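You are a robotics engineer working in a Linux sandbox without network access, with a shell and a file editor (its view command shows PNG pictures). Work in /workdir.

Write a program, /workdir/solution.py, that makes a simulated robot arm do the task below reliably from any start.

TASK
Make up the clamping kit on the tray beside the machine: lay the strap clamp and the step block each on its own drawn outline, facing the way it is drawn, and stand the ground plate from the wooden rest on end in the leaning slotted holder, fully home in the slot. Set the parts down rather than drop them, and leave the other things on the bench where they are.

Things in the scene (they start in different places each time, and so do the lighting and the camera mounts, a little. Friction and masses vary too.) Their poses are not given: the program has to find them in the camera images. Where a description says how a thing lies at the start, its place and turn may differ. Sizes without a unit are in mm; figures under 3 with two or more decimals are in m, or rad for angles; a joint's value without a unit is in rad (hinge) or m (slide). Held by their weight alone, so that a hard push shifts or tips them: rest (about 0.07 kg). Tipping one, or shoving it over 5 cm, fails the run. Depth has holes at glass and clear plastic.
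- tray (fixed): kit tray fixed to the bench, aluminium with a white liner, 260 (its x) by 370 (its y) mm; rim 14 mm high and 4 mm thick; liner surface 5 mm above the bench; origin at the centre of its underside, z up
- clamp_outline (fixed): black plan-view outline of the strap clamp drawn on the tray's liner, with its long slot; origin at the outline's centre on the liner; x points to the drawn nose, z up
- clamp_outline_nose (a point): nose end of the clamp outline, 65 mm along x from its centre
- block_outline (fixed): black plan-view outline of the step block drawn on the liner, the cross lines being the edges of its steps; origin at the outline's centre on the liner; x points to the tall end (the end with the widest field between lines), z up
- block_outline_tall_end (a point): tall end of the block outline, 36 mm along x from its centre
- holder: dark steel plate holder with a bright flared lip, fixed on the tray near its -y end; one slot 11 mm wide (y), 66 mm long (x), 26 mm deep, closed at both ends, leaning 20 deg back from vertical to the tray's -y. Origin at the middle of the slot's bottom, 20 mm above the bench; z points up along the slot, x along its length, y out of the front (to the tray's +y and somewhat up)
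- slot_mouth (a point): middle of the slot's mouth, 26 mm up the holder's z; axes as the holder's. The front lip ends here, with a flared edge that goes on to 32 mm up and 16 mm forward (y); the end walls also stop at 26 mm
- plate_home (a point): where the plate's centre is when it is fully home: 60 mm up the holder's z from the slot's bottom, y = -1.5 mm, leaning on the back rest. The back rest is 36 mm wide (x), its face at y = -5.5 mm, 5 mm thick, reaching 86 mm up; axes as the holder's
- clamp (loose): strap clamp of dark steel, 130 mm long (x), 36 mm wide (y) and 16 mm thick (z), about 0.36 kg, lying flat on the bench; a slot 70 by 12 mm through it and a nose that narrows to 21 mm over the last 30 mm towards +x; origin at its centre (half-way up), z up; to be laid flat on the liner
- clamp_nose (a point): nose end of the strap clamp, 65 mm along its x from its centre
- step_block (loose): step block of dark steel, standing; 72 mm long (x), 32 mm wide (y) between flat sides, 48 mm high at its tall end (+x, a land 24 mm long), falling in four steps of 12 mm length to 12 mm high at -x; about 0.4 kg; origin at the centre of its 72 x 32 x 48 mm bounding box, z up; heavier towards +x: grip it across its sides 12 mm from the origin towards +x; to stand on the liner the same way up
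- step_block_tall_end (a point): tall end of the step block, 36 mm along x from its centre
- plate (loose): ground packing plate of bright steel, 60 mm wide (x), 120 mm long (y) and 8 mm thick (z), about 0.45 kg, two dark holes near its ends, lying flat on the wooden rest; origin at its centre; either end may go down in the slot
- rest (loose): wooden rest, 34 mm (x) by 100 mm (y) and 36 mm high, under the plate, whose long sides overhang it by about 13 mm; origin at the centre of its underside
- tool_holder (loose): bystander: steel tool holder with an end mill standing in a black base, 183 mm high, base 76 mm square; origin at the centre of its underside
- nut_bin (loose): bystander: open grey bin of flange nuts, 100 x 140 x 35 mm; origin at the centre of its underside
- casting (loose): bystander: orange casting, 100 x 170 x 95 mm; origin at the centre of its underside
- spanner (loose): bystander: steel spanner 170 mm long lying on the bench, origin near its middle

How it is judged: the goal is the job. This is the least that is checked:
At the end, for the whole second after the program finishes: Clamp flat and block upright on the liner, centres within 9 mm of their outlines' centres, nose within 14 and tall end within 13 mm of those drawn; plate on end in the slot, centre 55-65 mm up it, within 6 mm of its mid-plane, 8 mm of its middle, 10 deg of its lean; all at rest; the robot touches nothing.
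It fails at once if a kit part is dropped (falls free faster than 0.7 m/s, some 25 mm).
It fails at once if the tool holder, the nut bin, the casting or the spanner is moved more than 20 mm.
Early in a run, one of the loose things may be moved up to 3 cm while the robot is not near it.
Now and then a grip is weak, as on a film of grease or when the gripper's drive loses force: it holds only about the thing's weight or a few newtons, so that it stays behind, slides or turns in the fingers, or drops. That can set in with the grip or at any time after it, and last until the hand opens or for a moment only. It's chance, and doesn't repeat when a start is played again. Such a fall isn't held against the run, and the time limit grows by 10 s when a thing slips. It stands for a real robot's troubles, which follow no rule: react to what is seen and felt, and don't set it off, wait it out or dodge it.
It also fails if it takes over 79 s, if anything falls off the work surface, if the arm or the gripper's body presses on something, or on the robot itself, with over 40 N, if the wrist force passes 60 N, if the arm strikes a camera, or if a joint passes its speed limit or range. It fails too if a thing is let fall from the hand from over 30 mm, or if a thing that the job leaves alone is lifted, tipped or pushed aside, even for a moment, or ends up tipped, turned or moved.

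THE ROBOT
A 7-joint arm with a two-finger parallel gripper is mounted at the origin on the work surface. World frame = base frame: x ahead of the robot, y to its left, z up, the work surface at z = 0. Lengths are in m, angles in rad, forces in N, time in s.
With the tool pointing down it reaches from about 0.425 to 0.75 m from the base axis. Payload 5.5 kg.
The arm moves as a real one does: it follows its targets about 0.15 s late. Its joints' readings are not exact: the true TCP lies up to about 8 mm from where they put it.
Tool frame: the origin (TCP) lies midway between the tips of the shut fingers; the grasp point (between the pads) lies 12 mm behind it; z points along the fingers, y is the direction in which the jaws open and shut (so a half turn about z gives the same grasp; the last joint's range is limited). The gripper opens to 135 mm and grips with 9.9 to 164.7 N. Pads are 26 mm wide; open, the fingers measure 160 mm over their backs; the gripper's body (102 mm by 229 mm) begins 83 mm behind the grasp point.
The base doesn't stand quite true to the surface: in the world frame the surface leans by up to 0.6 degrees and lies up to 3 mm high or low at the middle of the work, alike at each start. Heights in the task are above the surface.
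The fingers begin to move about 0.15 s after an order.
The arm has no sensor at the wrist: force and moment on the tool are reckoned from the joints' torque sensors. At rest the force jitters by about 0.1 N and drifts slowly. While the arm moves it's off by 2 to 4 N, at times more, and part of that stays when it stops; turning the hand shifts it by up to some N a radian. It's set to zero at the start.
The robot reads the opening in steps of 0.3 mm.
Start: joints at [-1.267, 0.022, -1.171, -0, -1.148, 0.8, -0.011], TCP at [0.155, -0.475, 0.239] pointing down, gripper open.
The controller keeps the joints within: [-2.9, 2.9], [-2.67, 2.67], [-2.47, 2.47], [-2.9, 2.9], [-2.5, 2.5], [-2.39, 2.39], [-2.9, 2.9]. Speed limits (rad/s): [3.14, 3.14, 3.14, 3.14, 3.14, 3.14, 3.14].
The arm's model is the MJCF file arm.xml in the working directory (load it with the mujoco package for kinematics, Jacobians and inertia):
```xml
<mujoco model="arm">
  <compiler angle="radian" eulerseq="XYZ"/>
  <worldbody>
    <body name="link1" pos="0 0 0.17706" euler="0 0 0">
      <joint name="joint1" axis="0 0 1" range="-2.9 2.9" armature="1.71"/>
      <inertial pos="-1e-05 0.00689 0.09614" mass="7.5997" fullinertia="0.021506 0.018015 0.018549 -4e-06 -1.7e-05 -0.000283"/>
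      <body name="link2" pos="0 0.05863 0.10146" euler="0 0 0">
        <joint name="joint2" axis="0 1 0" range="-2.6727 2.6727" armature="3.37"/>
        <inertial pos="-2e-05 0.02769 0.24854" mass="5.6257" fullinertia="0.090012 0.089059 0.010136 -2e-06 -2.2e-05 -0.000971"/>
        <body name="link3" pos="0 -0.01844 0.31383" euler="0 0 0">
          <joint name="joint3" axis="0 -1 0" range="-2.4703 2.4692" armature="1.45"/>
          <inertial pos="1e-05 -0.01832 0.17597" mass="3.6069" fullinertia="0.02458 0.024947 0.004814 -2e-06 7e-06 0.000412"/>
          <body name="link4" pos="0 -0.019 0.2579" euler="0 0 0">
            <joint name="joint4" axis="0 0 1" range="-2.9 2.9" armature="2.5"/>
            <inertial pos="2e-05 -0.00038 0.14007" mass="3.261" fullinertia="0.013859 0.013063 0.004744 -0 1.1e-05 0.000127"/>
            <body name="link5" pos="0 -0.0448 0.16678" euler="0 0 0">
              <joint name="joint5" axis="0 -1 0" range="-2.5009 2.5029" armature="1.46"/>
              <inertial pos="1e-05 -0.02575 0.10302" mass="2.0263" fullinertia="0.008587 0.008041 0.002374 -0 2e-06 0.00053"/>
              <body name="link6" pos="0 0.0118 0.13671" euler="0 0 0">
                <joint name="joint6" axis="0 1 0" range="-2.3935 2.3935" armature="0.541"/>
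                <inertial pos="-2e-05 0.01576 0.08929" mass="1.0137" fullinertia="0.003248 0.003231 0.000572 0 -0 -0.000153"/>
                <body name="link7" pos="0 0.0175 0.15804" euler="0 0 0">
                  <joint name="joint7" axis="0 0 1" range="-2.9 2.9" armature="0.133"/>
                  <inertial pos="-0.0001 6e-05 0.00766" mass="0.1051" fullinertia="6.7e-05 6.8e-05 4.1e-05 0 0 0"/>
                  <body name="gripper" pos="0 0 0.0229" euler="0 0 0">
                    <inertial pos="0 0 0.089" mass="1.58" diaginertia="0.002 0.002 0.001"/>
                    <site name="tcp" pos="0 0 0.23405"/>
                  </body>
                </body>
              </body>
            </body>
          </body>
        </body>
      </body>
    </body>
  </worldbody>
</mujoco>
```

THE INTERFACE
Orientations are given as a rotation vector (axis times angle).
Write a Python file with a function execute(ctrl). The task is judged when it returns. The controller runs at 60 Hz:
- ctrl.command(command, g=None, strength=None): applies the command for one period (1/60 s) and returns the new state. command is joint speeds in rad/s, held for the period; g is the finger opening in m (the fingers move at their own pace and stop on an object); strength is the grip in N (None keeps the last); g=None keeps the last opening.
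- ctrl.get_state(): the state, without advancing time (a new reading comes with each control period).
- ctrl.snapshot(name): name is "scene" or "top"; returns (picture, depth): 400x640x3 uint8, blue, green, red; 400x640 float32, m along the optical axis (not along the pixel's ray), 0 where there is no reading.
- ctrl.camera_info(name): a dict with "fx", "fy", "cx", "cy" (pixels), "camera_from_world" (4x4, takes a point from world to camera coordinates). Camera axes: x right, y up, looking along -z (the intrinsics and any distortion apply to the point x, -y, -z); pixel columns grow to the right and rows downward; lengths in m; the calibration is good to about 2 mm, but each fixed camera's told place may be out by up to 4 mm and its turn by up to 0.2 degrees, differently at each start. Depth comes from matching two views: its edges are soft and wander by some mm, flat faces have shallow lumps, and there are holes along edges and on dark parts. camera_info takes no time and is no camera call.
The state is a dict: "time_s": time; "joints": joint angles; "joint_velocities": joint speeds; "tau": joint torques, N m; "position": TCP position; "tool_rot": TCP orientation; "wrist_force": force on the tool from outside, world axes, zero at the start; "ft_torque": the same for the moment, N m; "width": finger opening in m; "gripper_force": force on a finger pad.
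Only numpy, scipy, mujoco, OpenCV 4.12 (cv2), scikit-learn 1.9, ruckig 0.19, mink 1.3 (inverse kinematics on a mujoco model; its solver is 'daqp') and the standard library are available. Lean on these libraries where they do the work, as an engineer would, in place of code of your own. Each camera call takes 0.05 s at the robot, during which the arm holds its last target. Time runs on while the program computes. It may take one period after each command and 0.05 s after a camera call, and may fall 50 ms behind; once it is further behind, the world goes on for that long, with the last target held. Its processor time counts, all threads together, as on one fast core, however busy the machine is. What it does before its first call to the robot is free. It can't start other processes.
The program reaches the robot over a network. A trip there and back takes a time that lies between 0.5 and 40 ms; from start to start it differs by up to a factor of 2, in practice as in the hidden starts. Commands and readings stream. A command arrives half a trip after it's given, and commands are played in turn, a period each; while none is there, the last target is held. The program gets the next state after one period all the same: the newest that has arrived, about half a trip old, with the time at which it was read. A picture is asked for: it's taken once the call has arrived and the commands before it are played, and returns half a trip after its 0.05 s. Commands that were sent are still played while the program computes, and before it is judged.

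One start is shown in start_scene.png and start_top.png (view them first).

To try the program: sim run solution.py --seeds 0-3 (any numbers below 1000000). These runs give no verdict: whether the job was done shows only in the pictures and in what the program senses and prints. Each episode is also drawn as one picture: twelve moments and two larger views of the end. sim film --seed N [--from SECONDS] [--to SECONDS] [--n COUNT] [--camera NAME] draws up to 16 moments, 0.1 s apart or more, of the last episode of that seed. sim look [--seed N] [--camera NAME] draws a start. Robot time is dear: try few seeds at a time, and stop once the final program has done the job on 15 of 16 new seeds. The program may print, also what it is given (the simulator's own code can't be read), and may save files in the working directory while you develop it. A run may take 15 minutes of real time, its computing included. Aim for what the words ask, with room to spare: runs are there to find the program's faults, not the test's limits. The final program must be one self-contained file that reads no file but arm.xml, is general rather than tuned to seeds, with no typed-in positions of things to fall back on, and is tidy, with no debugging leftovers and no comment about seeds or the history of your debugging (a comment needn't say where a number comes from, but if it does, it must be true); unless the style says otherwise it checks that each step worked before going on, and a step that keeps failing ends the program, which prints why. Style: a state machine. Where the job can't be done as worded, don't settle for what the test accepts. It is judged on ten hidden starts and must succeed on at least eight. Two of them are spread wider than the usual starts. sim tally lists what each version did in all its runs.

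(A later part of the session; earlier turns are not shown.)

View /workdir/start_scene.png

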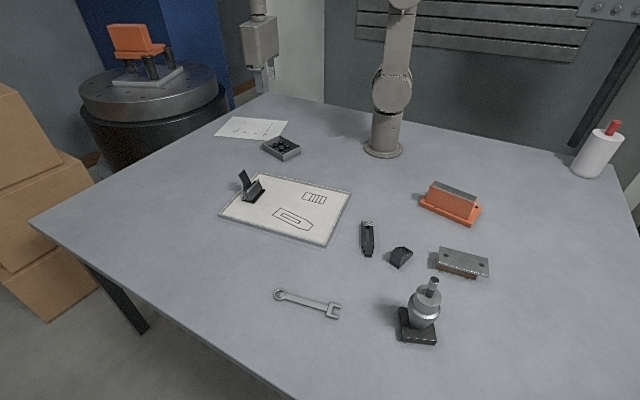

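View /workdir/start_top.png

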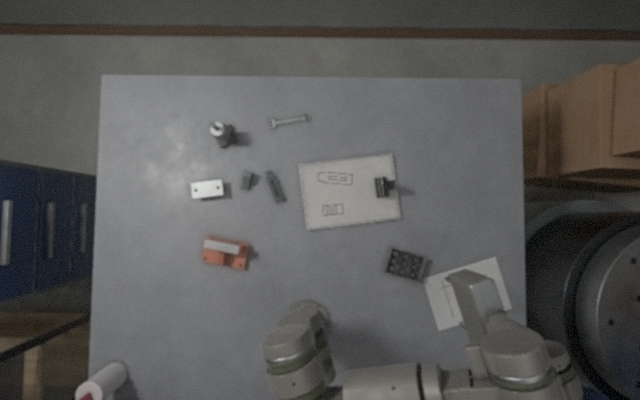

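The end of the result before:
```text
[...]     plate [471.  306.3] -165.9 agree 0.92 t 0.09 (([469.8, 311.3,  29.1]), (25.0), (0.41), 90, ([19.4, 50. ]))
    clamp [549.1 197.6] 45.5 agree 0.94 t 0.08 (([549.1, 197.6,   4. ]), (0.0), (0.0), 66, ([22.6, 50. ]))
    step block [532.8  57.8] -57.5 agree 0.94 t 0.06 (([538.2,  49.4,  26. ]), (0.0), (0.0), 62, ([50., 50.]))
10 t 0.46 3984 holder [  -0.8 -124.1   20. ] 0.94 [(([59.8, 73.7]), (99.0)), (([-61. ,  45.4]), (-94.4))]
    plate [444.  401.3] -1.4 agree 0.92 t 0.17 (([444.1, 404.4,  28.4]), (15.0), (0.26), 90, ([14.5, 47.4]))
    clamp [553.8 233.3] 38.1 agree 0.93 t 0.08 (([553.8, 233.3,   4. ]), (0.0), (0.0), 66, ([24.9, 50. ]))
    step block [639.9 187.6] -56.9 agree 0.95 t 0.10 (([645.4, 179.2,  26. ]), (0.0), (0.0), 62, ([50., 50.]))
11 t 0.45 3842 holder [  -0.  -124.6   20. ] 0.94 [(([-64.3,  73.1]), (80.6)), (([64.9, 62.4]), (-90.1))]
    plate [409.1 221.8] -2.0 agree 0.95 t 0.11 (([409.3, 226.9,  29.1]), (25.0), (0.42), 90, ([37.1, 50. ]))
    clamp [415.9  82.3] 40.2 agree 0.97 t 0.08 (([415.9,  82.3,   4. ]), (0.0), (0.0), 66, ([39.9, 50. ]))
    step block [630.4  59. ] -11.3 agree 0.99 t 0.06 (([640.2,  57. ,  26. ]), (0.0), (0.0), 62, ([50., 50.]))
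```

```bash
cd /workdir; sim run dev/w.py --seeds 4-8 | sed 's/array//g' | cut -c1-200
```

```text
seed 4: ran (67.7 s, 4.42 s of it while the program computed)
  peaks (forces smoothed over 0.04 s; joint_speed as a share of its limit): {'wrist_N': 17.82, 'joint_speed': 0.59}
  printed:
      4.5 pick plate [452.3 421.5  28.4] tilt 15 open 90
      12.4 creep [0.3 4.2 2.3] foot [ 0.5 -1.4 40.1]
      15.1 creep [ 2.4 -6.8  6.8] foot [-0.   0.8 -1.7]
      17.1 in place True plate [ 1.  -1.  -0.6] [-0.2 -0.   0. ] level False agree 0.96
      17.1 track clamp True [-8.7 15.8  0. ] [0.  0.  1.3]
      20.1 pick step block [635.4  90.7  26. ] tilt 0 open 62
      26.4 creep [-0.2  1.5  8.4] off goal [ 0.7 -0.3 -0.1]
      28.1 in place True step block [0.2 1.1 0. ] [ 0.   0.  -1.1] level True agree 0.94
      30.2 pick clamp [477.7 231.9   8.4] tilt 20 open 66
      37.2 creep [-1.4 -3.  10.1] off goal [ 0.4  0.2 -1.4]
      38.9 in place True clamp [ 3.3 -1.   0. ] [0.  0.  0.8] level True agree 0.92
      41.2 in place True plate [ 0.7 -1.5 -0.3] [-0.2 -0.   0. ] level False agree 0.97
      41.2 in place True clamp [ 4.2 -0.9  0. ] [0.  0.  1.5] level True agree 0.91
      41.2 in place False step block [-0.4 -0.1 -0.9] [ 6.8 -1.5  1.9] level False agree 0.96
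    41.2 s, step block: it is out of place
      41.7 in place False step block [-0.6 -0.7 -1.2] [ 6.3 -1.9  2.7] level False agree 0.96
      44.0 pick step block [430.  -71.4  30.1] tilt 6 open 62
      49.3 creep [-1.6  1.8  6.7] off goal [0.5 0.1 2.9]
      51.0 track step block True [-0.1  0.6 -4.6] [-3.4 -3.4 -1.1]
      51.0 in place True step block [0.3 1.  0. ] [ 0.   0.  -4.3] level True agree 0.94
      53.1 in place True plate [ 1.3 -1.1 -0.8] [-0.1 -0.   0. ] level False agree 0.96
      53.1 in place True clamp [ 4.4 -1.   0. ] [0.  0.  1.3] level True agree 0.89
      53.1 in place False step block [-1.7 -0.  -1.6] [ 6.9 -1.8  1. ] level False agree 0.97
    53.1 s, step block: it is out of place
      53.7 in place True step block [0.1 0.2 0. ] [ 0.   0.  -1.5] level True agree 0.94
      54.1 in place True plate [ 0.9 -0.9 -0.6] [ 0. -0.  0.] level False agree 0.98
      54.1 in place True clamp [ 4.6 -0.8  0. ] [0.  0.  0.9] level True agree 0.89
      54.1 in place False step block [-0.9 -1.1 -1.1] [ 6.2 -1.1  0.7] level False agree 0.95
    54.1 s, step block: it is out of place
      54.6 in place False step block [-0.5 -0.8 -0.8] [ 6.9 -2.1  0.2] level False agree 0.96
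      57.0 pick step block [429.5 -71.4  30.6] tilt 7 open 62
      62.3 creep [-0.9  1.6  7.6] off goal [0.6 0.2 2.8]
      64.0 track step block True [-0.   0.7 -4.7] [-3.2 -2.3 -1.5]
      64.0 in place True step block [0.4 1.  0. ] [ 0.   0.  -5.2] level True agree 0.93
      66.2 in place True plate [ 1.2 -0.4 -1. ] [-0.1 -0.   0. ] level False agree 0.98
      66.2 in place True clamp [ 4.9 -1.1  0. ] [0.  0.  1.4] level True agree 0.93
      66.2 in place True step block [-0.7  0.1  0. ] [ 0.   0.  -1.4] level True agree 0.96
    Kit made up after 66.2 s.
    
    log 216101469
seed 5: ran (42.1 s, 1.92 s of it while the program computed)
  peaks (forces smoothed over 0.04 s; joint_speed as a share of its limit): {'wrist_N': 22.25, 'joint_speed': 0.71}
  printed:
      4.2 pick plate [453.8 335.   28.4] tilt 15 open 90
      12.2 creep [0.5 3.8 1.2] foot [ 0.6 -1.6 40.2]
      14.9 creep [ 1.1 -4.3  5.1] foot [-0.3  0.6 -2. ]
      16.9 in place True plate [-0.1  2.  -1.7] [ 1. -0. -0.] level False agree 0.95
      16.9 track clamp True [ 17.8 -13.7   0. ] [ 0.  0. -0.]
      19.3 pick clamp [672.3  67.6   4. ] tilt 0 open 66
      25.6 creep [-3.8  1.3 17.3] off goal [ 0.4 -0.6 -1.7]
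      27.3 in place True clamp [ 0.6 -2.4  0. ] [ 0.   0.  -0.7] level True agree 0.90
      29.2 pick step block [540.5 186.9  26. ] tilt 0 open 62
      35.7 creep [-0.8  0.9 11.6] off goal [ 0.4 -0.7 -0. ]
      37.4 in place True step block [0.5 1.8 0. ] [ 0.   0.  -0.2] level True agree 0.94
      40.6 in place True plate [-0.   1.8 -1.2] [ 1. -0. -0.] level False agree 0.92
      40.6 in place True clamp [ 1.4 -2.   0. ] [ 0.   0.  -0.2] level True agree 0.92
      40.6 in place True step block [0.8 1.8 0. ] [ 0.   0.  -1.8] level True agree 0.94
    Kit made up after 40.6 s.
    
    log 216065853
seed 6: ran (43.35 s, 2.13 s of it while the program computed)
  peaks (forces smoothed over 0.04 s; joint_speed as a share of its limit): {'wrist_N': 24.62, 'joint_speed': 0.72}
  printed:
      4.2 pick plate [458.3 320.1  28.4] tilt 15 open 90
      12.1 creep [-0.   4.3  1.6] foot [ 0.8 -2.  40. ]
      14.7 creep [-0.6 -5.3 10.1] foot [ 0.   0.5 -0.7]
      16.7 in place True plate [ 1.   1.6 -1.2] [ 1.6 -0.  -0. ] level False agree 0.92
      16.7 track clamp True [-17.5  -9.    0. ] [0.  0.  0.9]
      19.6 pick clamp [587.7  55.    4. ] tilt 0 open 66
      26.1 creep [-1.8 -2.2 13.3] off goal [ 0.7 -0.1 -0.6]
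      27.8 in place True clamp [ 2.9 -2.3  0. ] [0.  0.  1.6] level True agree 0.93
      29.9 pick step block [649.6 231.5  26.4] tilt 15 open 62
      36.8 creep [-0.5  5.  19.8] off goal [ 0.5 -0.3 -1.1]
      38.5 in place True step block [1.2 1.  0. ] [0.  0.  1.1] level True agree 0.93
      41.9 in place True plate [ 1.2  1.7 -1.6] [1. 0. 0.] level False agree 0.93
      41.9 in place True clamp [ 0.5 -2.4  0. ] [0.  0.  1.5] level True agree 0.91
      41.9 in place True step block [1.2 0.5 0. ] [0.  0.  0.2] level True agree 0.92
    Kit made up after 41.9 s.
    
    log 216067976
seed 7: ran (40.65 s, 1.86 s of it while the program computed)
  peaks (forces smoothed over 0.04 s; joint_speed as a share of its limit): {'wrist_N': 23.99, 'joint_speed': 0.53}
  printed:
      4.3 pick plate [507.5 373.8  28.7] tilt 20 open 90
      12.1 creep [-0.8  4.   1.5] foot [ 0.7 -0.6 40. ]
      14.8 creep [-0.8 -7.4 10.5] foot [-0.1  1.7 -1.9]
      16.8 in place True plate [ 0.4  1.8 -1. ] [ 0.1 -0.  -0. ] level False agree 0.90
      16.8 track step block True [22.6  8.5  0. ] [0.  0.  0.8]
      18.8 pick step block [614.2 118.   26. ] tilt 0 open 62
      24.8 creep [-5.2  1.6 18. ] off goal [ 1.2 -0.4 -0.4]
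      26.5 in place True step block [0.1 2.1 0. ] [ 0.   0.  -3.2] level True agree 0.95
      28.2 pick clamp [441.5  95.7   4. ] tilt 0 open 66
      34.9 creep [-1.9 -0.3 18.4] off goal [ 0.2 -0.6 -1.4]
      36.6 in place True clamp [ 0.1 -1.3  0. ] [ 0.   0.  -0.6] level True agree 0.96
      39.2 in place True plate [ 1.1  2.  -1.3] [ 0.6 -0.   0. ] level False agree 0.91
      39.2 in place True clamp [-0.1 -1.4  0. ] [ 0.  0. -1.] level True agree 0.90
      39.2 in place True step block [0.3 2.8 0. ] [ 0.  0. -2.] level True agree 0.94
    Kit made up after 39.2 s.
    
    log 216067384
seed 8: ran (42.1 s, 2.01 s of it while the program computed)
  peaks (forces smoothed over 0.04 s; joint_speed as a share of its limit): {'wrist_N': 27.22, 'joint_speed': 0.7}
  printed:
      4.4 pick plate [440.3 398.2  28.4] tilt 15 open 90
      12.0 creep [-1.8  4.   2.6] foot [ 0.7 -0.5 40. ]
      14.8 creep [ 2.  -3.  11.3] foot [ 0.3  1.6 -3.7]
      16.8 in place True plate [ 1.2  1.  -1.4] [ 0.5 -0.  -0. ] level False agree 0.92
      16.8 track clamp True [16.9  4.5  0. ] [0.  0.  0.1]
      20.3 pick step block [687.7  38.5  26. ] tilt 0 open 62
      26.3 creep [-0.3  3.1 19.1] off goal [0.7 0.  0. ]
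      28.0 in place True step block [-1.4  0.6  0. ] [0.  0.  2.8] level True agree 0.97
      30.2 pick clamp [494.8 199.    4. ] tilt 0 open 66
      36.7 creep [-1.2 -0.8  4.8] off goal [ 0.  -0.2 -1.9]
      38.4 in place True clamp [ 1.3 -1.3  0. ] [ 0.  0. -2.] level True agree 0.94
      40.6 in place True plate [ 1.1  1.5 -1.7] [ 0.9  0.  -0. ] level False agree 0.88
      40.6 in place True clamp [ 1.6 -0.5  0. ] [ 0.  0. -1.] level True agree 0.87
      40.6 in place True step block [-1.7  1.5  0. ] [0.  0.  1.7] level True agree 0.94
    Kit made up after 40.6 s.
    
    log 216109939
seed 4 drawn, picture: /workdir/pics/film_25_4.png
seed 5 drawn, picture: /workdir/pics/film_25_5.png
seed 6 drawn, picture: /workdir/pics/film_25_6.png
seed 7 drawn, picture: /workdir/pics/film_25_7.png
seed 8 drawn, picture: /workdir/pics/film_25_8.png
5 run
```

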